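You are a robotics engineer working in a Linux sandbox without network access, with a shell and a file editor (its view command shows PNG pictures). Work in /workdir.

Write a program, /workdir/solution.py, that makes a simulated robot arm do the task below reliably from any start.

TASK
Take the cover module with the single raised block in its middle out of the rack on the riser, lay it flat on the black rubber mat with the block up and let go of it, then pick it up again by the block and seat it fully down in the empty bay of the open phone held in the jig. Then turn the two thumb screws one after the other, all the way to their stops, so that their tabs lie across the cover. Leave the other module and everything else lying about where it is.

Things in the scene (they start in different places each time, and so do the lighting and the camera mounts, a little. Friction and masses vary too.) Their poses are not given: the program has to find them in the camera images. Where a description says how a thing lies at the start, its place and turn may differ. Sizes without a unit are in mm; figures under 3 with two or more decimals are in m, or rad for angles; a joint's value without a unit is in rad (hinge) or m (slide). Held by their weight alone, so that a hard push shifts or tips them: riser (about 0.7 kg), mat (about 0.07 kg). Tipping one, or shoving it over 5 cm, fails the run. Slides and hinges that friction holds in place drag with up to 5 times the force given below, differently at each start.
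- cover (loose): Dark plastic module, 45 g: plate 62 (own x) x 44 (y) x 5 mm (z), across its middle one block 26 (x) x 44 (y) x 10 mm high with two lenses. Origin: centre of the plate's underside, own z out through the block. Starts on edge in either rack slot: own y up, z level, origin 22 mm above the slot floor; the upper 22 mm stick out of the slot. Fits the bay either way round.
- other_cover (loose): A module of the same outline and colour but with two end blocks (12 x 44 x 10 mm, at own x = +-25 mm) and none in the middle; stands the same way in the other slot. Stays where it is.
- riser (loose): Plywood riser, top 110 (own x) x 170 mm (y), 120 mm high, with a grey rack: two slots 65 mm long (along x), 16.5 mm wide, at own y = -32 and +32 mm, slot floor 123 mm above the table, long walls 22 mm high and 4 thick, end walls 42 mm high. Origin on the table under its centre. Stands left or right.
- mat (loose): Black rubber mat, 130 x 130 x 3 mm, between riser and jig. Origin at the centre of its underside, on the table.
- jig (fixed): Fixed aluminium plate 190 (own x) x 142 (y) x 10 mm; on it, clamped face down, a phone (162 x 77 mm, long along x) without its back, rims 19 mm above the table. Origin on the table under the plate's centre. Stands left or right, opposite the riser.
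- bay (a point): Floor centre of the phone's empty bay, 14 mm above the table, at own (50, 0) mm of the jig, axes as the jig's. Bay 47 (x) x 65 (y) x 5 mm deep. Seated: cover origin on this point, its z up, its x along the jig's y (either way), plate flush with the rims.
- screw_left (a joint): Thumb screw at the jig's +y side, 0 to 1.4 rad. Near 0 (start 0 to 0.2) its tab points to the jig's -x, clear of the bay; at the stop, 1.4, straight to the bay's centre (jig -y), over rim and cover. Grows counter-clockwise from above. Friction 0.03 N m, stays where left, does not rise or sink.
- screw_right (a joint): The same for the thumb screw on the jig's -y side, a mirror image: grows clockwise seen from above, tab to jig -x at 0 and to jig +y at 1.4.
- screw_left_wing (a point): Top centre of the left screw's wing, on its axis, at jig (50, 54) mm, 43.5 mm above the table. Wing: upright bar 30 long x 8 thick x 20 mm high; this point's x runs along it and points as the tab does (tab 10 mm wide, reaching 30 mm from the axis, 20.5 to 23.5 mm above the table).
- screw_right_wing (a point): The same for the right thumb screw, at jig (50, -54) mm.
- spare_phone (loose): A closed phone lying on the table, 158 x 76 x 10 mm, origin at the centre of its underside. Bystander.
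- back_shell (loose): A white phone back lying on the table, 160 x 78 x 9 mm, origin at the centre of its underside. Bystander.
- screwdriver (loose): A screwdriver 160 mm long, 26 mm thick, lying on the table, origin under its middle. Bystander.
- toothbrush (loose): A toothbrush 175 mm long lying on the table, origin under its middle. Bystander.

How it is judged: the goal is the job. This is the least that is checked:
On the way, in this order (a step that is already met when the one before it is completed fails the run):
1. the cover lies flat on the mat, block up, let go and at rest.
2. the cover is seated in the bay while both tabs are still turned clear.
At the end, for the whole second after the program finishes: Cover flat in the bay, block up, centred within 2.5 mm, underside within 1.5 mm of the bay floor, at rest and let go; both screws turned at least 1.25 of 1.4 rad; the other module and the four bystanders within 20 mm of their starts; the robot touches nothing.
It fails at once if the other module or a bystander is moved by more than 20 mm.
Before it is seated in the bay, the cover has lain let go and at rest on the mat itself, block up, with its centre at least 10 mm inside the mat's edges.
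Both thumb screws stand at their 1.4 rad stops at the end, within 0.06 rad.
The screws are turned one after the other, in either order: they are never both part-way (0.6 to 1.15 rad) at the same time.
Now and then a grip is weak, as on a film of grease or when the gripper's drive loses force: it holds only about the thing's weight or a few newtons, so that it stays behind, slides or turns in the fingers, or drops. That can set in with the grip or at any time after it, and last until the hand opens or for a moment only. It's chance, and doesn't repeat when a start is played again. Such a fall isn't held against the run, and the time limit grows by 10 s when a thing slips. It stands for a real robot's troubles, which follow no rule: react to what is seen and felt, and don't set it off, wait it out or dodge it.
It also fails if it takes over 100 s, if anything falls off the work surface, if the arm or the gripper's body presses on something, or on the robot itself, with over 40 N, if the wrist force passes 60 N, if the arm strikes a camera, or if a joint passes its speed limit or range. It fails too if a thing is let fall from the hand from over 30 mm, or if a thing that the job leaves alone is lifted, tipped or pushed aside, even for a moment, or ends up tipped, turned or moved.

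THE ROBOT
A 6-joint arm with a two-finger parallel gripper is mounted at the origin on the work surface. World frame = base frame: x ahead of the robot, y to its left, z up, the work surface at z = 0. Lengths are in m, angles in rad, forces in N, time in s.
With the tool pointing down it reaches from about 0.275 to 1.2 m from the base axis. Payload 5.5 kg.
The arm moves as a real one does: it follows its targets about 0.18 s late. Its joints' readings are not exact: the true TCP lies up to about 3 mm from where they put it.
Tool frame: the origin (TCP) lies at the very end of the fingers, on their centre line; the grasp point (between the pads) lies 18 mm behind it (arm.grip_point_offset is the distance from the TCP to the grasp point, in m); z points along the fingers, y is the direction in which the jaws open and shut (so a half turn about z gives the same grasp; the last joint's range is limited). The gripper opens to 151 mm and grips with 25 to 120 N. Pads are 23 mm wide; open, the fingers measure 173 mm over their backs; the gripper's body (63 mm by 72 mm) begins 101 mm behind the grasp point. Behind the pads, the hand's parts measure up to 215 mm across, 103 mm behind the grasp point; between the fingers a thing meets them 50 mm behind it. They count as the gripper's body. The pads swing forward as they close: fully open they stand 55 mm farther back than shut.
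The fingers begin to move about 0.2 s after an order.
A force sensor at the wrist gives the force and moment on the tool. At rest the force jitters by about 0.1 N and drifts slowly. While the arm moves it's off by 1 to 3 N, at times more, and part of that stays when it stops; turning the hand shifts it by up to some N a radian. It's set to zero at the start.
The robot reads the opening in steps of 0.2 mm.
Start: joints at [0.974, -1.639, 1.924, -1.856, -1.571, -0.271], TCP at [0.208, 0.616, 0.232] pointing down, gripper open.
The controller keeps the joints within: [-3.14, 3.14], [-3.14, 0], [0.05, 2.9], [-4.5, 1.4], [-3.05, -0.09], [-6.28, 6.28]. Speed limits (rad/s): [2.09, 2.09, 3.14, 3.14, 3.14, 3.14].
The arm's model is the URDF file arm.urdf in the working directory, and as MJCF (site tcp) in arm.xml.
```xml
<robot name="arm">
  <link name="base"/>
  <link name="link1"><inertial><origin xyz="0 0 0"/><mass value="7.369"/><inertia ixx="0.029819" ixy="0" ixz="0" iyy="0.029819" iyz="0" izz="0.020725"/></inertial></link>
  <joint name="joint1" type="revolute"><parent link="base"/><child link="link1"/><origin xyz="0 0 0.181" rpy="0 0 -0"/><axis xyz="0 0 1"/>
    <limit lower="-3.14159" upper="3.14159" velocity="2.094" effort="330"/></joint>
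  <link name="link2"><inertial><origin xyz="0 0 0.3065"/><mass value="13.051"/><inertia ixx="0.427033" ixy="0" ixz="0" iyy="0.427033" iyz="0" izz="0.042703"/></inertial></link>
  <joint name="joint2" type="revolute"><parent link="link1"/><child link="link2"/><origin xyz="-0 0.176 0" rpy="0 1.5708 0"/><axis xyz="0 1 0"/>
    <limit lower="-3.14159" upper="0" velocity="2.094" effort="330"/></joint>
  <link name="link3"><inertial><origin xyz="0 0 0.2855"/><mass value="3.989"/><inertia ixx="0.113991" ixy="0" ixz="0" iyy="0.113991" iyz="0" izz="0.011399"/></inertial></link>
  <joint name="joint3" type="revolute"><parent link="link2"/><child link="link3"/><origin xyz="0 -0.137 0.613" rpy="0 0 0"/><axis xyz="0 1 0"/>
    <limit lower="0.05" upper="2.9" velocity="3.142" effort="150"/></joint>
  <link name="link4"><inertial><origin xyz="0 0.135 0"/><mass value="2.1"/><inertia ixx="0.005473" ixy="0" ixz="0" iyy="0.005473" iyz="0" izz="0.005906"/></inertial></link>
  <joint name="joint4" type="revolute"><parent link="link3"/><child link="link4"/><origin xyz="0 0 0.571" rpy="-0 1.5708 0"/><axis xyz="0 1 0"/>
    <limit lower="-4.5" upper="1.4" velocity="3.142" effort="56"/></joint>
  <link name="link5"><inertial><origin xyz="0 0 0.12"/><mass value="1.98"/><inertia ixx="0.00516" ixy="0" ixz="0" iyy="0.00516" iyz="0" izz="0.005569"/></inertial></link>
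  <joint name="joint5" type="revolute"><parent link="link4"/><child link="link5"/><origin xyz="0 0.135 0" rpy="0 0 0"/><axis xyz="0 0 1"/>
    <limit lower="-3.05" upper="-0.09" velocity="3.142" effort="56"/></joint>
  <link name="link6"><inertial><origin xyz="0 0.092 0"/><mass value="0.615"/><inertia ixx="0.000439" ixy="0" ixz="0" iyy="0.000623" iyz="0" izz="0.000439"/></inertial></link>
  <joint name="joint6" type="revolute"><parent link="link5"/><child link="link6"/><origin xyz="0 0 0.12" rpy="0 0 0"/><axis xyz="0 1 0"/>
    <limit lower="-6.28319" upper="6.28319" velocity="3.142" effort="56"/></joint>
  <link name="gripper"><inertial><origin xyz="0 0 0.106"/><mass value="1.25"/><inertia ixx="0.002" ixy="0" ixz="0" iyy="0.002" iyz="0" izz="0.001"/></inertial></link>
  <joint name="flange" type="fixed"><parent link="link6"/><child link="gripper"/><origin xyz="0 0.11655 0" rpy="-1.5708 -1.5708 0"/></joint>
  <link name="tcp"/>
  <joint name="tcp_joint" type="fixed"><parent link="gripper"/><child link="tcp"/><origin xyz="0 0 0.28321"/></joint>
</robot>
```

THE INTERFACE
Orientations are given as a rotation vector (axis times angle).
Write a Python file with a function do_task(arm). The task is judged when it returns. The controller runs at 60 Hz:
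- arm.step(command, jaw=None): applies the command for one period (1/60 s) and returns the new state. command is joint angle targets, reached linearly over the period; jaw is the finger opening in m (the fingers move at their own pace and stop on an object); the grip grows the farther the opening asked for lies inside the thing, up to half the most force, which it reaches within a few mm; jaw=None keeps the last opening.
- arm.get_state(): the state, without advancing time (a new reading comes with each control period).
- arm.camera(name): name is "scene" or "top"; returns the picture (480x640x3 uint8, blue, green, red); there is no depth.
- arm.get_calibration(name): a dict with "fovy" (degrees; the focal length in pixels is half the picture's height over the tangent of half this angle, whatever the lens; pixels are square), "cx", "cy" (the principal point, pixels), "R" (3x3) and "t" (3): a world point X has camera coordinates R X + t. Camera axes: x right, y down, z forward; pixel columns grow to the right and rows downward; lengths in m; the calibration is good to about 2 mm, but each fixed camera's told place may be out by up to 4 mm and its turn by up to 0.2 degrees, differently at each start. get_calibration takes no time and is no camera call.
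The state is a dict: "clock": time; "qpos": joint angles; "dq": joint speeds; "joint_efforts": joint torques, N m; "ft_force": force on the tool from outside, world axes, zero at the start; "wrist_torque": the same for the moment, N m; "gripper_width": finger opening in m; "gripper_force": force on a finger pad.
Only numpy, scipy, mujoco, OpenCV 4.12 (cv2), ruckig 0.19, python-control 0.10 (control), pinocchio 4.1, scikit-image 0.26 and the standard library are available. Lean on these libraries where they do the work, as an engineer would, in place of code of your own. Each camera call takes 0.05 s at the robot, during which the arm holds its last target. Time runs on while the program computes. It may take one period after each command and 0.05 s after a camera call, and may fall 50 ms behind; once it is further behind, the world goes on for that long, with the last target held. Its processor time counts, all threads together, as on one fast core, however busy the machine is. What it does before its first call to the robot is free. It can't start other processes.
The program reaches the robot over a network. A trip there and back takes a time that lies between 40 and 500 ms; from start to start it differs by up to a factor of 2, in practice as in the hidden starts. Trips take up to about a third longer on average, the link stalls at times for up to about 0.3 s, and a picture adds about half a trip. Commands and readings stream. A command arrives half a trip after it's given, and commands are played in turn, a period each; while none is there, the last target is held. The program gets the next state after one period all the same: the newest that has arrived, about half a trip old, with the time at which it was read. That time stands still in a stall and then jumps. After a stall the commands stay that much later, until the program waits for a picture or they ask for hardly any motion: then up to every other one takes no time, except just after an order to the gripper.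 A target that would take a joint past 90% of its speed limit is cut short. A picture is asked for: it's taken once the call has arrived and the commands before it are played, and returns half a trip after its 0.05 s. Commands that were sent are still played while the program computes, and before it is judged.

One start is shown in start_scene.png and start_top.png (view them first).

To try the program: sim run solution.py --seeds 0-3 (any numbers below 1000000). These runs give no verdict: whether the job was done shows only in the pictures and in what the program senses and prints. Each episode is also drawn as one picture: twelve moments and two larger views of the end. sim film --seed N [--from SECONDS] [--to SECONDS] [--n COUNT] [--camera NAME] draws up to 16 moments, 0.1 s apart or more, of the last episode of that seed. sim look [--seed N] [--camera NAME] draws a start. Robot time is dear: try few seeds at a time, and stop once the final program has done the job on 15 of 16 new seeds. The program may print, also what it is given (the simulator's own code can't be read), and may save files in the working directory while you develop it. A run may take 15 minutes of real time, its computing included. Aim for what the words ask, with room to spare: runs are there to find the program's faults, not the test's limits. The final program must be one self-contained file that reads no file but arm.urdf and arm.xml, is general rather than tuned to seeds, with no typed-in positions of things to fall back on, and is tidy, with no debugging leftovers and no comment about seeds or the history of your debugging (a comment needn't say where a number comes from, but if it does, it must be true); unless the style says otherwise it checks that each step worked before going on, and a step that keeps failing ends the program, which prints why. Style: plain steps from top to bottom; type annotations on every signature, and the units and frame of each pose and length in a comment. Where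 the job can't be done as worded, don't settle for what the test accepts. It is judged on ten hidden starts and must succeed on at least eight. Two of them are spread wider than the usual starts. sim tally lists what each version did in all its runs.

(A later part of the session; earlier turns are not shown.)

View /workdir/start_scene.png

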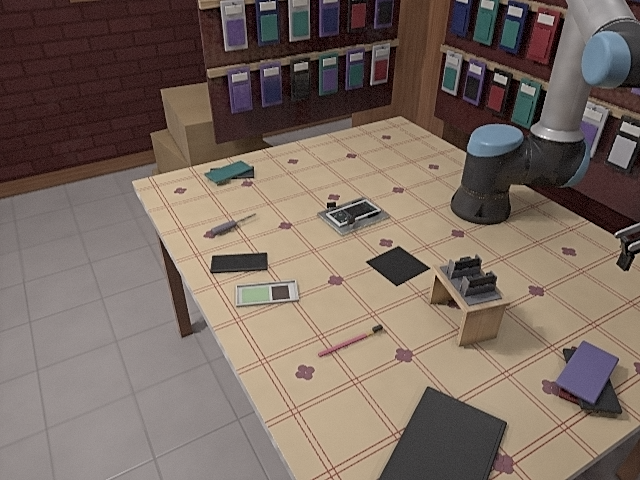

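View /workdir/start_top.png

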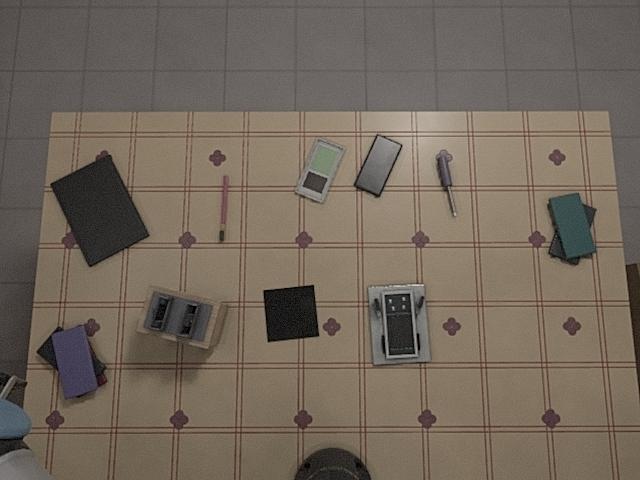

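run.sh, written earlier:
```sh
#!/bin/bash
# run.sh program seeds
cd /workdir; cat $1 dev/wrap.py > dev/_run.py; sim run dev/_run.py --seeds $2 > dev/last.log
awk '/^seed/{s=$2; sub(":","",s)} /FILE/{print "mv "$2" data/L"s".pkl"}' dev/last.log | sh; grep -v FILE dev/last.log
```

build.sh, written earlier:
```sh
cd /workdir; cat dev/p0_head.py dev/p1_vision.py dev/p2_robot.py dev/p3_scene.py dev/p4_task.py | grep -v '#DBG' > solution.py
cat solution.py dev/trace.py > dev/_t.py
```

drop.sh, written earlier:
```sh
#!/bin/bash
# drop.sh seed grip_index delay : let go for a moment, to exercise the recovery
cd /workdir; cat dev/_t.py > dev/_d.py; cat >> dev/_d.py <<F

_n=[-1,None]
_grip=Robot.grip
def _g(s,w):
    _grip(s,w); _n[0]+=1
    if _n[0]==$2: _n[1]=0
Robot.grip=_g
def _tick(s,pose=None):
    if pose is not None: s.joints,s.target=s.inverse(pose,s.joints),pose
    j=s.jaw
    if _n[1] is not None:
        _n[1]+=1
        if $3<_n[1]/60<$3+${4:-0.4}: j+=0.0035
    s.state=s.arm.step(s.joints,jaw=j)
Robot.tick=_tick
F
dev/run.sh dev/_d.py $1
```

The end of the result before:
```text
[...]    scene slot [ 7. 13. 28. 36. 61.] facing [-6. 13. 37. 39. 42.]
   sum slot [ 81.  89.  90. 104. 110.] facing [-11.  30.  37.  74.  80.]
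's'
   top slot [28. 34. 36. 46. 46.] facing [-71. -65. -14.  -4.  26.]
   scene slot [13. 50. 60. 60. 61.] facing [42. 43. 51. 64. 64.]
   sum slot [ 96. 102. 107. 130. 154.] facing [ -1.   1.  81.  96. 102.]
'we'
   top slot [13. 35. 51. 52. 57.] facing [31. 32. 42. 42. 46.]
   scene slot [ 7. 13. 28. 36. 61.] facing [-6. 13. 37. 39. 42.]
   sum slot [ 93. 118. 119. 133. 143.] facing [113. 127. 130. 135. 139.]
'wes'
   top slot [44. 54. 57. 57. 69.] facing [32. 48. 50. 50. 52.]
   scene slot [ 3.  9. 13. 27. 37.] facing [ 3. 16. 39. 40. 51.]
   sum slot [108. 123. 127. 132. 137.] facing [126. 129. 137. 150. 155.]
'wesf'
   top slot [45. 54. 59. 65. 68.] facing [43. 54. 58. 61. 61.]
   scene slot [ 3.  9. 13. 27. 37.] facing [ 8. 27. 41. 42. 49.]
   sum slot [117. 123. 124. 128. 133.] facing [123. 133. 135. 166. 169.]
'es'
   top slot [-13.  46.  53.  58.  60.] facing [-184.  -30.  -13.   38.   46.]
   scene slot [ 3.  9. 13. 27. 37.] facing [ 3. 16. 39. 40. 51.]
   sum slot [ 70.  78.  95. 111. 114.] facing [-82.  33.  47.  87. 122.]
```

```bash
cd /workdir; python - <<'E'
def sub(f,rep):
    s=open(f).read()
    for a,b in rep:
        assert s.count(a)==1,(f,a); s=s.replace(a,b)
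    open(f,'w').write(s)
sub('dev/p1_vision.py',[
('''        boxes += [Box("wall", (-32.5, 32.5), (mid + y, mid + y + 4), (123, 145)) for y in (-12.25, 8.25)]
        boxes += [Box("wall", (x, x + 4)''','''        boxes += [Box("right wall", (-32.5, 32.5), (mid - 12.25, mid - 8.25), (123, 145))]
        boxes += [Box("left wall", (-32.5, 32.5), (mid + 8.25, mid + 12.25), (123, 145))]
        boxes += [Box("end wall", (x, x + 4)'''),
('''        boxes += [Box("slot", (-32.5, 32.5), (mid - 8.25, mid + 8.25), (123, 140))]''','''        boxes += [Box("dark of the slot", (-32.5, 32.5), (mid - 8.25, mid + 8.25), (123, 140))]'''),
('''            boxes += [Box("module", (-31, 31), plate, (123, 167))] + [Box("module", x, block, (123, 167)) for x in blocks]''','''            boxes += [Box("module", (-31, 31), plate, (123, 167))]
            boxes += [Box("module", x, block, (123, 167)) for x in blocks]'''),
('''    """Ray-cast a shape: the share each kind of face has in each pixel (the background first), and the world point seen."""''','''    """Ray-cast a shape: for each pixel, the share of each kind of face (background first) and the world point (m)."""'''),
('''def fit(views: list[View], windows: list[tuple[Array, Array]], pose: Array, shape: list[Box], rounds: int) -> tuple[Array, float]:''','''def fit(views: list[View], windows: list[Window], pose: Array, shape: list[Box], rounds: int) -> tuple[Array, float]:'''),
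('''margin: int = 3) -> tuple[Array, Array]:
    """Pixels (rows x columns x 2) of a window round a thing, and a mask of its outline plus a margin in pixels."""''','''margin: int = 3) -> Window:
    """The window round a thing's outline, with a margin in pixels."""'''),
('''@dataclass
class View:''','''Window = tuple[Array, Array]  # a patch of a picture: its pixels (rows x columns x 2), and a mask of those that count


@dataclass
class View:'''),
('''            down, right = ((np.gradient(drawn, axis=axis) + detail(np.gradient(shares[..., :1], axis=axis) * backdrop))[mask]
                           for axis in (0, 1))
''','''            slopes = zip(np.gradient(drawn, axis=(0, 1)), np.gradient(shares[..., :1], axis=(0, 1)))
            down, right = ((shading_slope + detail(edge * backdrop))[mask] for shading_slope, edge in slopes)
'''),
('''def search_plan(name: str, layers: list[tuple[Array, list[tuple[float, ...]]]], size: float, span: float) -> Array:''','''def search_plan(name: str, layers: list[tuple[Array, list[tuple[float, ...]]]], size: float, span: float,
                allowed: Array) -> Array:'''),
('''is tried at headings within +-span/2 rad.
''','''is tried at headings within +-span/2 rad, on the plan
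    cells that are allowed.
'''),
('''        row, column = np.unravel_index(np.argmax(score), score.shape)
        if''','''        score = score * allowed[half:-half, half:-half]
        row, column = np.unravel_index(np.argmax(score), score.shape)
        if'''),
])
sub('dev/p2_robot.py',[
('''        """The force on the fingertips in N, world axes. The part across the tool is taken from the quieter moment reading."""''','''        """The force on the fingertips (N, world axes), good for comparing readings at one tilt of the hand.

        The part across the tool is taken from the moment, which is the quieter reading.
        """'''),
('''            self.follow(lambda s: shift(*(start[:3, 3] + s * step[:3])) @ turn(step[3:], s) @ shift(*-start[:3, 3]) @ start)''','''            place, attitude = start[:3, 3], shift(*-start[:3, 3]) @ start
            self.follow(lambda s: shift(*(place + s * step[:3])) @ turn(step[3:], s) @ attitude)'''),
('''        """Close at `speed` m/s until a pad meets a thing `width` m wide, and centre the hand on it; returns that move (m, world)."""''','''        """Close at `speed` m/s until one pad meets a thing `width` m wide, then centre the hand on it.

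        Returns the sideways move that this took (m, world axes).
        """'''),
('''        """Of a TCP pose and its half-turned twin, the one that is a shorter turn away, with a bias towards unwinding the wrist."""''','''        """Of a TCP pose and its half-turned twin, the one a shorter turn away, with a bias to unwind the wrist."""'''),
('''        wanted.max_velocity = [min(0.7 / length, 0.7 / sweep)]
        wanted.max_acceleration = [min(2.0 / length, 2.6 / sweep)]''','''        wanted.max_velocity = [min(0.7 / length, 0.7 / sweep)]      # 0.7 m/s, or 70 % of a joint's limit
        wanted.max_acceleration = [min(2.0 / length, 2.6 / sweep)]  # 2 m/s^2, or 2.6 times that limit per s'''),
('''                self.tick(shift(*(direction * (gone - 0.0007))) @ start)''','''                self.tick(shift(*(direction * (gone - 0.0007))) @ start)  # ease off'''),
('''        self.tick(self.target @ shift(z=pad_setback(width - SQUEEZE) - pad_setback(width)))''','''        self.tick(self.target @ shift(z=pad_setback(width - SQUEEZE) - pad_setback(width)))  # yield to the pads' swing'''),
('''            if np.abs(error).max() < 1e-6:
                if np.all(np.abs(joints - self.model.jnt_range.mean(1)) < np.ptp(self.model.jnt_range, axis=1) / 2):
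                    return joints
                break
''','''            if np.abs(error).max() < 1e-6 and np.all((low < joints) & (joints < high)):
                return joints
'''),
('''        jacobian = np.zeros((6, 6))
''','''        jacobian, (low, high) = np.zeros((6, 6)), self.model.jnt_range.T
'''),
('''catch up with its target."""''','''catch up with its target, to 0.3 mm and 3 mrad."""'''),
('''    def look(self, frames: int) -> list[View]:
        """The top and the scene camera's views, each averaged over some frames."""
        return [make_view([self.arm.camera(name) for _ in range(frames)]''','''    def look(self, frames: int = 2) -> list[View]:
        """The top and the scene camera's views, each averaged over some frames."""
        return [make_view([self.arm.camera(name) for _ in range(frames)]'''),
])
s=open('dev/p3_scene.py').read()
a=s.index("def survey"); b=s.index("def support_height")
s=s[:a]+'''def find_mat(top: View) -> Array:
    """The mat's seen pose: a dark square."""
    layers = [(top.plan(MAT_TOP)[..., 0], [(-65, 65, -65, 65, -1)])]
    return refine(top, search_plan("mat", layers, 0.19, np.pi / 2, np.ones(PLAN_X.shape, bool)), MAT_SHAPE)


def find_jig(top: View, allowed: Array) -> Array:
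    """The jig's seen pose, on the allowed plan cells: a dark field in a light rim, on a grey plate."""
    shade, warmth = cv2.split(top.plan(0.018))
    layers = [(shade, [(-81, 81, -38.5, 38.5, 0.3), (-75, 73.5, -32.5, 32.5, -1)]), (warmth, [(-95, 95, -71, 71, -1)])]
    jig = refine(top, search_plan("jig", layers, 0.22, np.pi, allowed), JIG_SHAPE)
    window = window_round(top, jig, JIG_SHAPE)
    either_way_round = [fit([top], [window], jig @ turn(Z, half), JIG_SHAPE, 3) for half in (0, np.pi)]
    return min(either_way_round, key=lambda result: result[1])[0]


def find_riser(views: list[View], allowed: Array) -> tuple[list[Array], tuple[int, int]]:
    """The riser's pose as each camera sees it, on the allowed plan cells, and the layout of the modules in its rack."""
    layers = [(view.plan(0.123)[..., 1], [(-42, 42, -70, 70, -1)]) for view in views]  # the rack's grey base
    guess = search_plan("riser", layers, 0.18, np.pi, allowed)
    layouts = [(slot, facing) for slot in (1, -1) for facing in (1, -1)]
    fits = []
    for view in views:
        pose = refine(view, guess, riser_shape(1, -1))
        window = window_round(view, pose, riser_shape(1, -1)[2:], 2)
        fits.append([fit([view], [window], pose, riser_shape(*layout), 3) for layout in layouts])
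    best = int(np.argmin(np.sum([[misfit for _, misfit in row] for row in fits], axis=0)))
    return [row[best][0] for row in fits], layouts[best]


def survey(robot: Robot) -> Scene:
    """Find the mat, then the jig to its left or right, then the riser on its other side."""
    top, side = views = robot.look()
    mat = find_mat(top)
    ahead, left = PLAN_X - mat[0, 3], PLAN_Y - mat[1, 3]  # m from the mat, world axes
    jig = find_jig(top, np.abs(left) > np.abs(ahead))
    (riser, riser_from_side), layout = find_riser(views, np.sign(mat[1, 3] - jig[1, 3]) * left > np.abs(ahead))

    # Bring the scene camera into line with the top one.
    disagreements = [riser - riser_from_side, mat - refine(side, mat, MAT_SHAPE), jig - refine(side, jig, JIG_SHAPE)]
    side.origin = side.origin + np.median(disagreements, axis=0)[:3, 3]
    return Scene(views, riser, mat, jig, layout, np.zeros(3))


'''+s[b:]
a=s.index("    window = [window_round(view, scene.riser"); b=s.index("        scene.riser = full")
s=s[:a]+'''    windows = [window_round(view, scene.riser, riser_shape(*scene.layout)[2:], 2) for view in views]
    full, empty = ([fit([view], [window], scene.riser, riser_shape(*scene.layout, with_cover), 4)
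                    for view, window in zip(views, windows)] for with_cover in (True, False))
    DBG.append(round(full[0][1] + full[1][1] - empty[0][1] - empty[1][1]))  #DBG
    if sum(misfit for _, misfit in full) < sum(misfit for _, misfit in empty):  # still in its slot
'''+s[b:]
s=s.replace("robot.look(2)","robot.look()").replace("    views = [replace(view, backdrop","    # Elsewhere: try every stance and heading where the picture has changed, and keep the best fit.\n    views = [replace(view, backdrop")
s=s.replace("base = above(shift(*spot[:2]), support_height(scene, spot[None]))","base = shift(*spot[:2], support_height(scene, spot[None]))")
open('dev/p3_scene.py','w').write(s)
sub('dev/p4_task.py',[('''Roll the cover on the mat a quarter turn into a new stance, by a half spin of the leaning hand; returns its pose.''','''Roll the cover a quarter turn into a new stance, by a half spin of the leaning hand; returns its new pose.''')])
sub('dev/t3.py',[("def look(s,n)","def look(s,n=2)")])
sub('dev/t8.py',[("def sp(name,layers,size,span)","def sp(name,layers,size,span,al)"),("_sp(name,layers,size,span)","_sp(name,layers,size,span,al)"),(".mean(1).max(0); r,c",".mean(1).max(0); h=round(size/2/PLAN_STEP); m=m*al[h:-h,h:-h]; r,c")])
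E
sh dev/build.sh; awk 'length>120{print FNR": "$0}' solution.py; wc -l solution.py
export OMP_NUM_THREADS=1; (python dev/t8.py 0 17 > dev/a & python dev/t8.py 17 34 >dev/b & python dev/t8.py 34 50 >dev/c; wait); cat dev/a dev/b dev/c | cut -c1-75 | paste - - ; python dev/t3.py a6 10 13 7| cut -c1-120
```

```text
961 solution.py
0 (-1, -1) 267.0 mat 0.96/0.63 jig 0.88/0.62 riser 0.88/0.52 [[488, 348, -1	1 (1, -1) 239.0 mat 0.97/0.74 jig 0.83/0.67 riser 0.87/0.55 [[452, -204, 15
2 (1, -1) 363.0 mat 0.97/0.66 jig 0.87/0.67 riser 0.86/0.54 [[524, 217, -14	3 (-1, -1) 202.0 mat 0.97/0.72 jig 0.84/0.63 riser 0.88/0.63 [[506, -288, 3
4 (1, -1) 380.0 mat 0.97/0.70 jig 0.88/0.68 riser 0.79/0.47 [[510, 186, -15	5 (-1, -1) 294.0 mat 0.96/0.67 jig 0.88/0.65 riser 0.84/0.53 [[640, 207, 10
6 (1, -1) 349.0 mat 0.98/0.66 jig 0.87/0.58 riser 0.85/0.51 [[582, 351, -4]	7 (-1, -1) 297.0 mat 0.98/0.68 jig 0.86/0.62 riser 0.89/0.57 [[482, -190, -
8 (-1, -1) 237.0 mat 0.96/0.67 jig 0.85/0.67 riser 0.85/0.52 [[452, 287, 9]	9 (1, -1) 256.0 mat 0.95/0.66 jig 0.83/0.68 riser 0.82/0.55 [[535, -273, 15
10 (1, -1) 306.0 mat 0.95/0.73 jig 0.85/0.68 riser 0.81/0.48 [[533, 236, -1	11 (1, -1) 341.0 mat 0.97/0.73 jig 0.86/0.67 riser 0.82/0.47 [[555, 312, -1
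12 (-1, -1) 359.0 mat 0.97/0.74 jig 0.87/0.63 riser 0.76/0.52 [[478, -223, 	13 (1, -1) 213.0 mat 0.98/0.67 jig 0.77/0.68 riser 0.83/0.58 [[485, -248, -
14 (-1, -1) 392.0 mat 0.96/0.67 jig 0.85/0.63 riser 0.84/0.59 [[523, -214, 	15 (1, -1) 336.0 mat 0.96/0.73 jig 0.85/0.63 riser 0.88/0.51 [[420, 310, -1
16 (-1, -1) 347.0 mat 0.98/0.66 jig 0.87/0.65 riser 0.78/0.57 [[484, -228, 	17 (-1, -1) 168.0 mat 0.97/0.68 jig 0.86/0.65 riser 0.84/0.56 [[493, 279, -
18 (1, -1) 330.0 mat 0.96/0.63 jig 0.87/0.63 riser 0.84/0.58 [[493, -212, -	19 (1, -1) 124.0 mat 0.97/0.66 jig 0.88/0.61 riser 0.74/0.58 [[456, -366, -
20 (-1, -1) 128.0 mat 0.98/0.68 jig 0.88/0.64 riser 0.77/0.58 [[510, -386, 	21 (-1, -1) 402.0 mat 0.97/0.68 jig 0.86/0.59 riser 0.87/0.51 [[584, 294, -
22 (1, -1) 310.0 mat 0.97/0.66 jig 0.85/0.69 riser 0.89/0.56 [[396, -197, 5	23 (1, -1) 384.0 mat 0.97/0.58 jig 0.87/0.61 riser 0.84/0.46 [[516, 349, -1
24 (-1, -1) 140.0 mat 0.94/0.72 jig 0.82/0.69 riser 0.87/0.60 [[547, -255, 	25 (-1, -1) 313.0 mat 0.97/0.69 jig 0.84/0.60 riser 0.86/0.54 [[436, 325, -
26 (1, -1) 227.0 mat 0.98/0.70 jig 0.86/0.66 riser 0.84/0.50 [[451, 199, 8]	27 (-1, -1) 169.0 mat 0.98/0.66 jig 0.87/0.63 riser 0.86/0.58 [[553, -298, 
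28 (-1, -1) 350.0 mat 0.98/0.65 jig 0.85/0.62 riser 0.83/0.48 [[547, 213, -	29 (1, -1) 443.0 mat 0.97/0.67 jig 0.88/0.63 riser 0.91/0.52 [[546, 274, -8
30 (-1, -1) 357.0 mat 0.96/0.68 jig 0.78/0.66 riser 0.85/0.53 [[423, 176, 3	31 (1, -1) 282.0 mat 0.97/0.69 jig 0.87/0.65 riser 0.77/0.49 [[473, 351, 16
32 (-1, -1) 212.0 mat 0.97/0.71 jig 0.83/0.70 riser 0.82/0.54 [[593, -292, 	33 (-1, -1) 281.0 mat 0.98/0.67 jig 0.86/0.63 riser 0.85/0.56 [[519, -222, 
34 (-1, -1) 220.0 mat 0.97/0.73 jig 0.87/0.62 riser 0.84/0.50 [[409, 294, 5	35 (-1, -1) 128.0 mat 0.98/0.70 jig 0.86/0.61 riser 0.82/0.52 [[445, -381, 
36 (-1, -1) 342.0 mat 0.96/0.64 jig 0.86/0.61 riser 0.86/0.52 [[570, 272, -	37 (-1, -1) 226.0 mat 0.97/0.69 jig 0.85/0.69 riser 0.81/0.52 [[390, -377, 
38 (-1, -1) 348.0 mat 0.98/0.72 jig 0.83/0.65 riser 0.86/0.53 [[437, 221, 5	39 (1, -1) 296.0 mat 0.96/0.67 jig 0.89/0.64 riser 0.82/0.62 [[381, -340, -
40 (1, -1) 200.0 mat 0.97/0.72 jig 0.82/0.67 riser 0.86/0.57 [[443, -286, -	41 (1, -1) 397.0 mat 0.95/0.65 jig 0.86/0.60 riser 0.86/0.54 [[630, 292, 11
42 (1, -1) 362.0 mat 0.97/0.69 jig 0.84/0.62 riser 0.85/0.53 [[601, 232, 7]	43 (-1, -1) 288.0 mat 0.97/0.66 jig 0.85/0.65 riser 0.89/0.51 [[532, 145, 1
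44 (1, -1) 333.0 mat 0.97/0.64 jig 0.88/0.63 riser 0.90/0.53 [[481, 307, 16	45 (-1, -1) 264.0 mat 0.98/0.67 jig 0.86/0.65 riser 0.87/0.52 [[556, 193, 1
46 (1, -1) 334.0 mat 0.96/0.68 jig 0.88/0.64 riser 0.84/0.47 [[528, 350, 5]	47 (-1, -1) 353.0 mat 0.97/0.66 jig 0.87/0.62 riser 0.89/0.52 [[462, 167, -
48 (-1, -1) 362.0 mat 0.97/0.70 jig 0.88/0.65 riser 0.89/0.55 [[455, 160, 7	49 (-1, -1) 342.0 mat 0.96/0.68 jig 0.86/0.58 riser 0.89/0.54 [[513, 250, 4
a6 15.9083 edge [0.5493 0.0793 0.025 ] 1.719 [233, 0.0446, [(2, 241), (2, 387), (2, 401), (2, 410)], array([0.564, 0.08 
a6 40.6667 down [0.5552 0.0769 0.018 ] -1.442 [233, 0.0765, [(1, 131), (1, 131), (0, 249), (0, 249)], array([0.552, 0.07
a6 53.5417 down [0.4472 0.0727 0.015 ] -0.729 [229, 0.139, [(1, 262), (1, 262), (0, 442), (0, 444)], array([0.448, 0.072
a6 86.275 edge [0.459  0.0272 0.022 ] -2.368 [228, 0.0244, [(2, 235), (2, 236), (2, 492), (2, 519)], array([0.46 , 0.032
10 13.5333 edge [0.5409 0.2747 0.145 ] -0.203 [-83] 0.18
10 37.0417 up [0.5349 0.0019 0.003 ] 1.606 [215, 0.0599, [(0, 373), (0, 373), (0, 374), (1, 667)], array([0.536, 0.   , 
13 13.4333 down [0.5302 0.0914 0.018 ] -2.546 [242, 0.1477, [(1, 404), (1, 409), (0, 629), (0, 657)], array([0.532, 0.09
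13 56.1667 up [0.559  0.0211 0.003 ] 1.298 [241, 0.0664, [(0, 560), (0, 560), (0, 564), (0, 572)], array([0.56 , 0.024, 
7 13.25 up [ 0.4313 -0.0408  0.    ] 2.823 [484, 0.1049, [(0, 688), (0, 690), (1, 1105), (1, 1106)], array([ 0.432, -0.0
7 26.675 up [0.541  0.0493 0.003 ] 2.836 [479, 0.1063, [(0, 624), (0, 627), (1, 911), (1, 921)], array([0.536, 0.044, 0.
```

```bash
cd /workdir; cat > dev/t11.py <<'E'
import sys,pickle; sys.path.insert(0,'dev')
from t3 import *
from multiprocessing import Pool
def job(s):
    d=pickle.load(open(f'data/s{s}.pkl','rb')); V=[make_view(d[n][:2],d['cal'][n]) for n in('top','scene')]
    sc=survey(R(V)); sh=riser_shape(*sc.layout); top=V[0]
    full=refine(top,sc.riser,sh)
    w=replace(top,picture=top.picture*np.float32([0,3])); warm=refine(w,sc.riser,sh)
    w=replace(top,picture=top.picture*np.float32([1,3])); both=refine(w,sc.riser,sh)
    f=lambda p:np.r_[(p-warm)[:2,3]*1000,np.degrees(yaw_of(p)-yaw_of(warm))]
    return f(sc.riser),f(full),f(both)
A=np.array(Pool(4).map(job,range(50)))
for k,n in enumerate(('small window','full window','full, warmth x3')): print(n,'vs warmth-only: mean',A[:,k].mean(0).round(1),'sd',A[:,k].std(0).round(1),'max',np.abs(A[:,k]).max(0).round(1),np.abs(A[:,k]).argmax(0))
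E
OMP_NUM_THREADS=1 python dev/t11.py
```

```text
small window vs warmth-only: mean [ 0.  -0.1 -0. ] sd [1.1 1.2 0.4] max [2.7 3.5 1.2] [38 36 19]
full window vs warmth-only: mean [-0.1 -0.1 -0. ] sd [1.1 1.  0.3] max [2.9 2.  0.8] [38 22 19]
full, warmth x3 vs warmth-only: mean [-0.1 -0.1 -0. ] sd [1.  0.9 0.3] max [2.7 2.  0.7] [38 22 12]
```

```bash
cd /workdir; python - <<'E'
s=open('dev/p3_scene.py').read()
a="    return [row[best][0] for row in fits], layouts[best]\n"
assert a in s
s=s.replace(a,"    return [refine(view, row[best][0], riser_shape(*layouts[best])) for view, row in zip(views, fits)], layouts[best]\n")
open('dev/p3_scene.py','w').write(s)
E
sh dev/build.sh; dev/run.sh dev/_t.py 24 & wait; dev/drop.sh 35 3 1.05; python dev/peaks.py 24 35; python dev/pz.py 35 0.53 0.08
```

View /workdir/dev/z2.png

```text
seed 24: ran (69.74 s, 1.56 s of it while the program computed)
  peaks (forces smoothed over 0.04 s; joint_speed as a share of its limit): {'wrist_N': 13.48, 'joint_speed': 0.7}
  printed:
      0.0 survey ((-1, -1), [546.3, -255.7], [612.6, 13.4], [553.1, 264.5])
      7.8 take (0.015, [0.0, -6.7, 0.0], 13)
     14.1 set_down [0.0, 0.0, 0.5]
     18.1 take (0.026, [0.9, 3.6, -0.0], 14)
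     24.4 set_down [0.0, 0.0, 1.4]
     27.7 find_cover ('up', [-5.8, -1.0, 3.0], 0.01)
     34.5 take (0.044, [4.5, -1.1, -0.0], 16)
     41.9 take_by_block ([0.5, 2.0, -0.6], 23)
     56.0 seat ([0.2, 2.6, 0.0], 'flush', [0.1], 'offset', [5.0, -5.8, -0.6])
     61.4 turn_screw 1.73
     67.3 turn_screw 1.74
    Done: the cover is seated and both screws are at their stops.
seed 24 drawn, picture: /workdir/pics/film_72_24.png
1 run
seed 35: stopped at 100.01 s: out of time (100.01 s, 2.77 s of it while the program computed)
  peaks (forces smoothed over 0.04 s; joint_speed as a share of its limit): {'wrist_N': 22.53, 'joint_speed': 0.7}
  printed:
      0.0 survey ((-1, -1), [444.9, -380.6], [566.6, -77.8], [498.3, 172.9])
      8.3 take (0.015, [0.5, -1.9, 0.0], 19)
     14.2 set_down [0.0, 0.0, 0.6]
     18.4 take (0.026, [0.0, 0.0, 0.0], 13)
     24.8 set_down [0.0, 0.0, -0.4]
     28.2 find_cover ('up', [-2.8, 0.2, 3.0], 0.003)
     34.8 take (0.044, [1.5, -0.6, -0.0], 12)
     41.9 take_by_block ([0.2, 0.5, -0.5], 17)
    Looking for the cover again: the cover has slipped out of the fingers.
     48.7 find_cover ('up', [-19.0, 260.2, 14.0], 0.614)
     56.4 take_by_block ([-0.3, 1.2, 3.4], 14)
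     60.8 set_down [0.0, 0.0, 3.6]
     64.1 find_cover ('up', [0.8, -1.2, 3.0], 0.009)
     70.8 take (0.044, [0.0, 0.0, 0.0], 12)
     77.7 take_by_block ([0.0, -0.0, 0.0], 12)
     89.7 seat ([0.7, 1.1, 0.0], 'flush', [0.2], 'offset', [2.2, -1.9, -0.5])
     94.9 turn_screw 1.73
seed 35 drawn, picture: /workdir/pics/film_73_35.png
1 run
24 [(13.4, 14, 14), (34.5, 15, 43), (39.8, 14, 46)]
35 [(13.4, 17, 14), (34.8, 14, 43), (39.9, 16, 46), (41.9, 13, 25), (53.7, 18, 46), (54.4, 24, 46), (75.8, 13, 46)]
```

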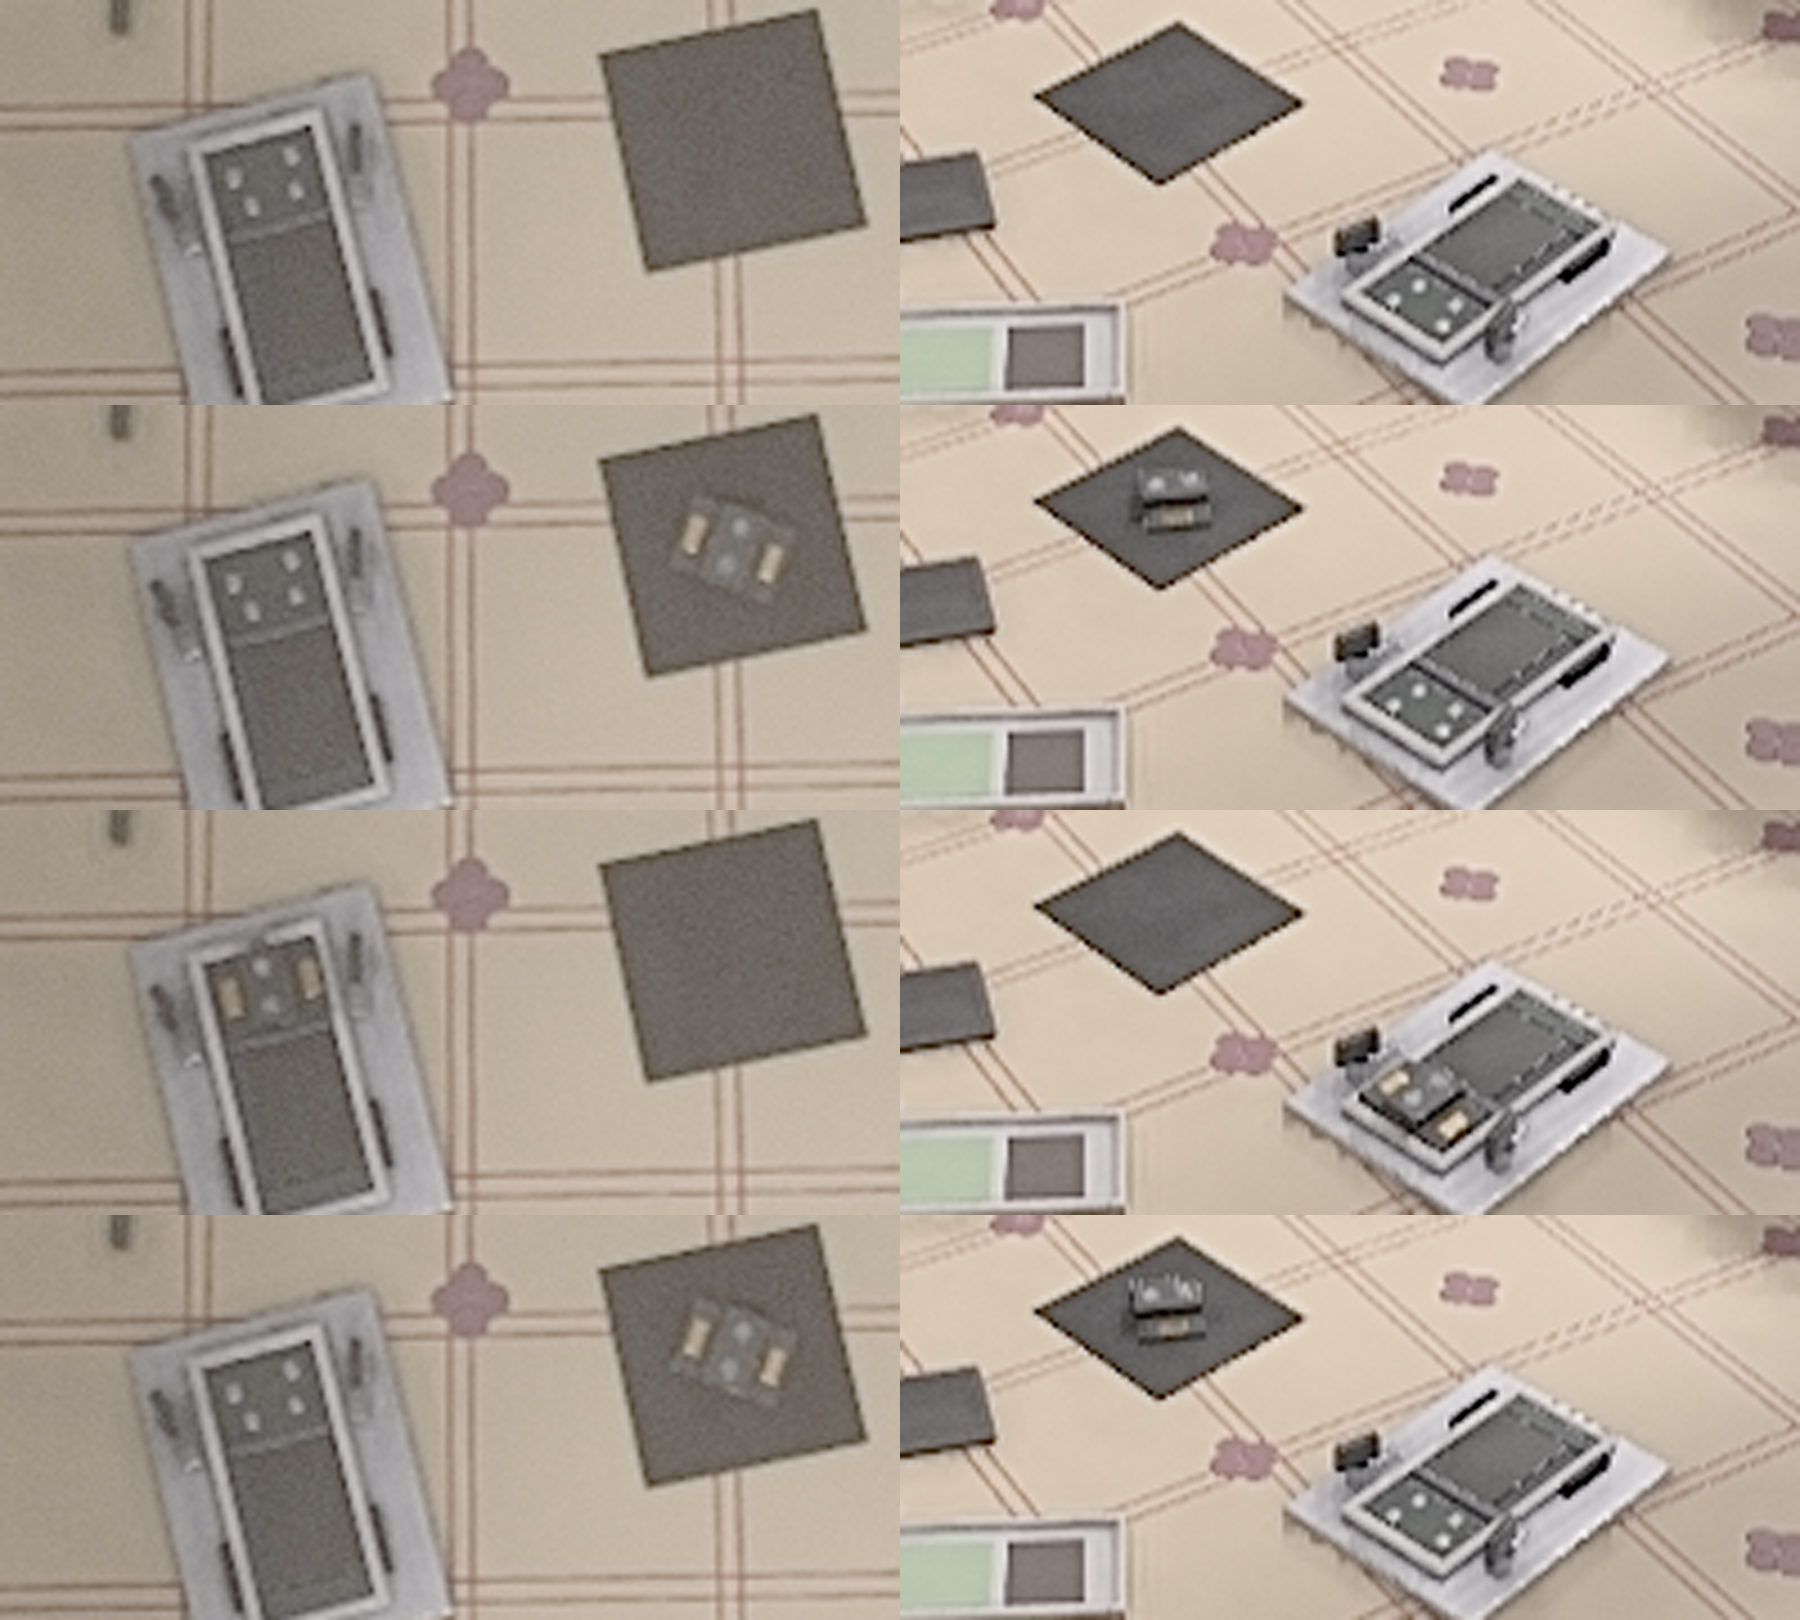

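```bash
cd /workdir; cat > dev/id.py <<'E'
import sys; sys.path.insert(0,'/workdir/dev')
from plot import *
from scipy.optimize import least_squares
for s in (24,35,15,16,17,14):
    d=raw(s); C=np.array([r[0] for r in d['rows']]); Q=np.array([r[2]['qpos'] for r in d['rows']]); T=np.array([r[2]['clock'] for r in d['rows']])
    # tails: after the command has stopped, the decay rate of the remaining error
    still=np.abs(np.diff(C,axis=0)).max(1)<1e-9; taus=[]
    for i in range(1,len(still)-40):
        if still[i] and not still[i-1] and still[i:i+30].all():
            j=np.abs(C[i]-Q[i]).argmax(); e=(C[i,j]-Q[i+18:i+31,j]); t=T[i+18:i+31]
            if np.abs(e).min()>1.5e-4 and (np.sign(e)==np.sign(e[0])).all() and np.ptp(t)>.1: taus.append((int(j),round(float(-1/np.polyfit(t,np.log(np.abs(e)),1)[0]),3)))
    print(s,taus)
E
python dev/id.py
```

```text
24 [(3, 0.092), (3, 0.095), (3, 0.096), (3, 0.116), (2, 0.089), (3, 0.091), (5, 0.091), (3, 0.092), (3, 0.092), (3, 0.094), (3, 0.094), (4, 0.092), (3, 0.101), (5, 0.092), (3, 0.092), (5, 0.094), (3, 0.093)]
35 [(3, 0.092), (3, 0.092), (2, 0.093), (5, 0.091), (3, 0.091), (3, 0.092), (3, 0.09), (3, 0.096), (5, 0.092), (3, 0.059), (3, 0.093), (5, 0.093), (3, 0.092), (3, 0.095), (3, 0.093), (3, 0.091), (5, 0.092)]
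15 [(3, 0.091), (3, 0.102), (3, 0.108), (2, 0.088), (3, 0.086), (5, 0.094), (3, 0.093), (3, 0.091), (3, 0.123), (3, 0.097), (3, 0.091), (3, 0.091)]
16 [(3, 0.092), (3, 0.098), (3, 0.103), (2, 0.089), (0, 0.097), (3, 0.107), (3, 0.104), (5, 0.093), (3, 0.092), (3, 0.093), (3, 0.093), (3, 0.096), (3, 0.097), (5, 0.093), (3, 0.093), (3, 0.092)]
17 [(3, 0.092), (3, 0.094), (2, 0.089), (3, 0.09), (5, 0.091), (3, 0.092), (3, 0.094), (3, 0.094), (3, 0.091), (3, 0.091)]
14 [(3, 0.091), (3, 0.095), (2, 0.089), (3, 0.093), (5, 0.092), (3, 0.091), (3, 0.096), (3, 0.094), (3, 0.092), (3, 0.092)]
```

```bash
cd /workdir; python - <<'E'
def sub(f,rep):
    s=open(f).read()
    for a,b in rep:
        assert s.count(a)==1,(f,a); s=s.replace(a,b)
    open(f,'w').write(s)
sub('dev/p3_scene.py',[
("0.8 * COVER_SHAPE[0].corners() @ pose[:3, :3].T + pose[:3, 3]\n","1.15 * COVER_SHAPE[0].corners() @ pose[:3, :3].T + pose[:3, 3]  # generous: it may lean on a rim\n"),
("where the arm finds it by touch\n","where the arm finds it by touch\n    offset_known: bool = False  # whether touch has given the offset in all three directions\n"),
])
sub('dev/p4_task.py',[
('''    # Check the grip where the fingers still clear a fallen cover, and again where it can no longer fall out of them.
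    for height in (grasp.overlap + 0.005, grasp.overlap - 0.004):  # m
        robot.move(above(goal, height))
        robot.settle()
        robot.check_hold()
    free = robot.force()
''','''    robot.move(above(goal, grasp.overlap + 0.005))  # here the fingers still clear a cover that has fallen out
    robot.settle()
    robot.check_hold()
    free = robot.force()
    robot.move(above(goal, grasp.overlap - 0.005))  # from here it can no longer fall out
'''),
("    robot.move(above(goal, 0.003))\n","    robot.move(above(goal, 0.0025))\n"),
("BY_BLOCK, 0.0035 - gap)","BY_BLOCK, 0.0027 - gap)"),
("take(robot, cover, grasp, 0.025)","take(robot, cover, grasp, 0.035)"),
("BY_TOP_EDGE, 0.012)","BY_TOP_EDGE, 0.014)"),
('''    """Square the cover up between the fingers, then grip it by the block; returns the hold.

    The touches tell, in all three directions, how far the camera and the arm disagree.
    """
    _, error = take(robot, scene.reach(seen), BY_SIDES, 0.02)
    scene.offset = scene.offset + error
    robot.open_to(BY_SIDES.width + 0.01)
    robot.move(above(robot.target, 0.025))
    hold, error = take_by_block(robot, scene.reach(seen))
    scene.offset = scene.offset + error
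''','''    """Grip the cover on the mat by its block; returns the hold.

    The first time, the fingers close on its sides beforehand. The touches then tell, in all three
    directions, how far the camera and the arm disagree.
    """
    if not scene.offset_known:
        _, error = take(robot, scene.reach(seen), BY_SIDES, 0.025)
        scene.offset = scene.offset + error
        robot.open_to(BY_SIDES.width + 0.01)
        robot.move(above(robot.target, 0.025))
    hold, error = take_by_block(robot, scene.reach(seen))
    scene.offset, scene.offset_known = scene.offset + error, True
'''),
("0.0042, 0.0012)","0.0042, 0.0014)"),
("((0, 0.0016), (1, 0.002))","((0, 0.002), (1, 0.0025))"),
("robot.feel(-Z, 0.009, 0.0012)","robot.feel(-Z, 0.009, 0.0015)"),
("0.009, 0.0008)","0.009, 0.001)"),
("speed = 1.1 if angle < SCREW_STOP + 0.1 else 0.3","speed = 1.3 if angle < SCREW_STOP + 0.1 else 0.35"),
('''        robot.move(above(robot.target, 0.05))
        robot.settle()
''','''        robot.settle()
'''),
('''            robot.move(above(robot.target, 0.028))
            return''','''            robot.move(above(robot.target, 0.035))
            return'''),
])
s=open('dev/trace.py').read()
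open('dev/trace.py','w').write(s)
E
sh dev/build.sh; dev/drop.sh 35 3 1.05; dev/drop.sh 19 1 0.35;  python dev/peaks.py 35 19
```

```text
seed 35: ran (94.02 s, 2.44 s of it while the program computed)
  peaks (forces smoothed over 0.04 s; joint_speed as a share of its limit): {'wrist_N': 15.67, 'joint_speed': 0.7}
  printed:
      0.0 survey ((-1, -1), [444.9, -380.6], [566.6, -77.8], [498.3, 172.9])
      7.9 take (0.015, [0.5, -1.9, 0.0], 19)
     13.3 set_down [0.0, 0.0, 0.6]
     17.1 take (0.026, [0.0, 0.0, 0.0], 15)
     23.0 set_down [0.0, 0.0, -0.4]
     26.4 find_cover ('up', [-2.8, 0.3, 3.0], 0.0)
     32.9 take (0.044, [1.4, -0.6, 0.0], 15)
     39.6 take_by_block ([0.2, 0.5, -0.5], 17)
    Looking for the cover again: the cover has slipped out of the fingers.
     46.4 find_cover ('up', [-19.0, 258.6, 19.0], 0.64)
     54.2 take_by_block ([-0.4, 1.6, 0.1], 18)
     58.9 set_down [0.0, 0.0, 2.5]
     62.2 find_cover ('up', [0.2, -0.7, 3.0], 0.006)
     70.7 take_by_block ([0.0, 0.0, -0.0], 17)
     81.7 seat ([0.6, 1.1, 0.0], 'flush', [0.2], 'offset', [2.1, -1.9, -0.5])
     86.7 turn_screw 1.74
     92.1 turn_screw 1.74
    Done: the cover is seated and both screws are at their stops.
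seed 35 drawn, picture: /workdir/pics/film_74_35.png
1 run
seed 19: ran (85.9 s, 1.93 s of it while the program computed)
  peaks (forces smoothed over 0.04 s; joint_speed as a share of its limit): {'wrist_N': 16.56, 'joint_speed': 0.7}
  printed:
      0.0 survey ((1, -1), [454.7, -366.1], [557.1, -89.7], [496.1, 178.3])
      7.5 take (0.015, [-0.3, -1.2, 0.0], 17)
     13.1 set_down [0.0, 0.0, 0.5]
     17.2 take (0.026, [0.0, 0.0, 0.0], 13)
    Looking for the cover again: the cover has slipped out of the fingers.
     24.0 find_cover ('edge', [-16.5, -10.1, 25.0], 0.397)
     31.5 take (0.015, [0.0, 0.0, 0.0], 19)
     36.1 set_down [0.0, 0.0, 0.7]
     39.7 take (0.026, [-1.2, -3.3, -0.0], 12)
     45.1 set_down [0.0, 0.0, 1.3]
     48.6 find_cover ('up', [-1.5, 4.1, 3.0], -0.013)
     55.3 take (0.044, [1.4, -0.5, -0.0], 15)
     62.2 take_by_block ([-1.1, -2.9, -0.4], 12)
     73.5 seat ([0.5, 1.7, 0.0], 'flush', [0.1], 'offset', [0.0, -4.6, -0.4])
     78.5 turn_screw 1.74
     84.0 turn_screw 1.74
    Done: the cover is seated and both screws are at their stops.
seed 19 drawn, picture: /workdir/pics/film_75_19.png
1 run
35 [(12.5, 18, 14), (37.6, 17, 46), (39.6, 13, 25), (56.9, 14, 24), (68.8, 14, 46), (70.7, 13, 25)]
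19 [(12.3, 17, 14), (35.3, 15, 14), (55.4, 13, 43), (71.2, 14, 24)]
```

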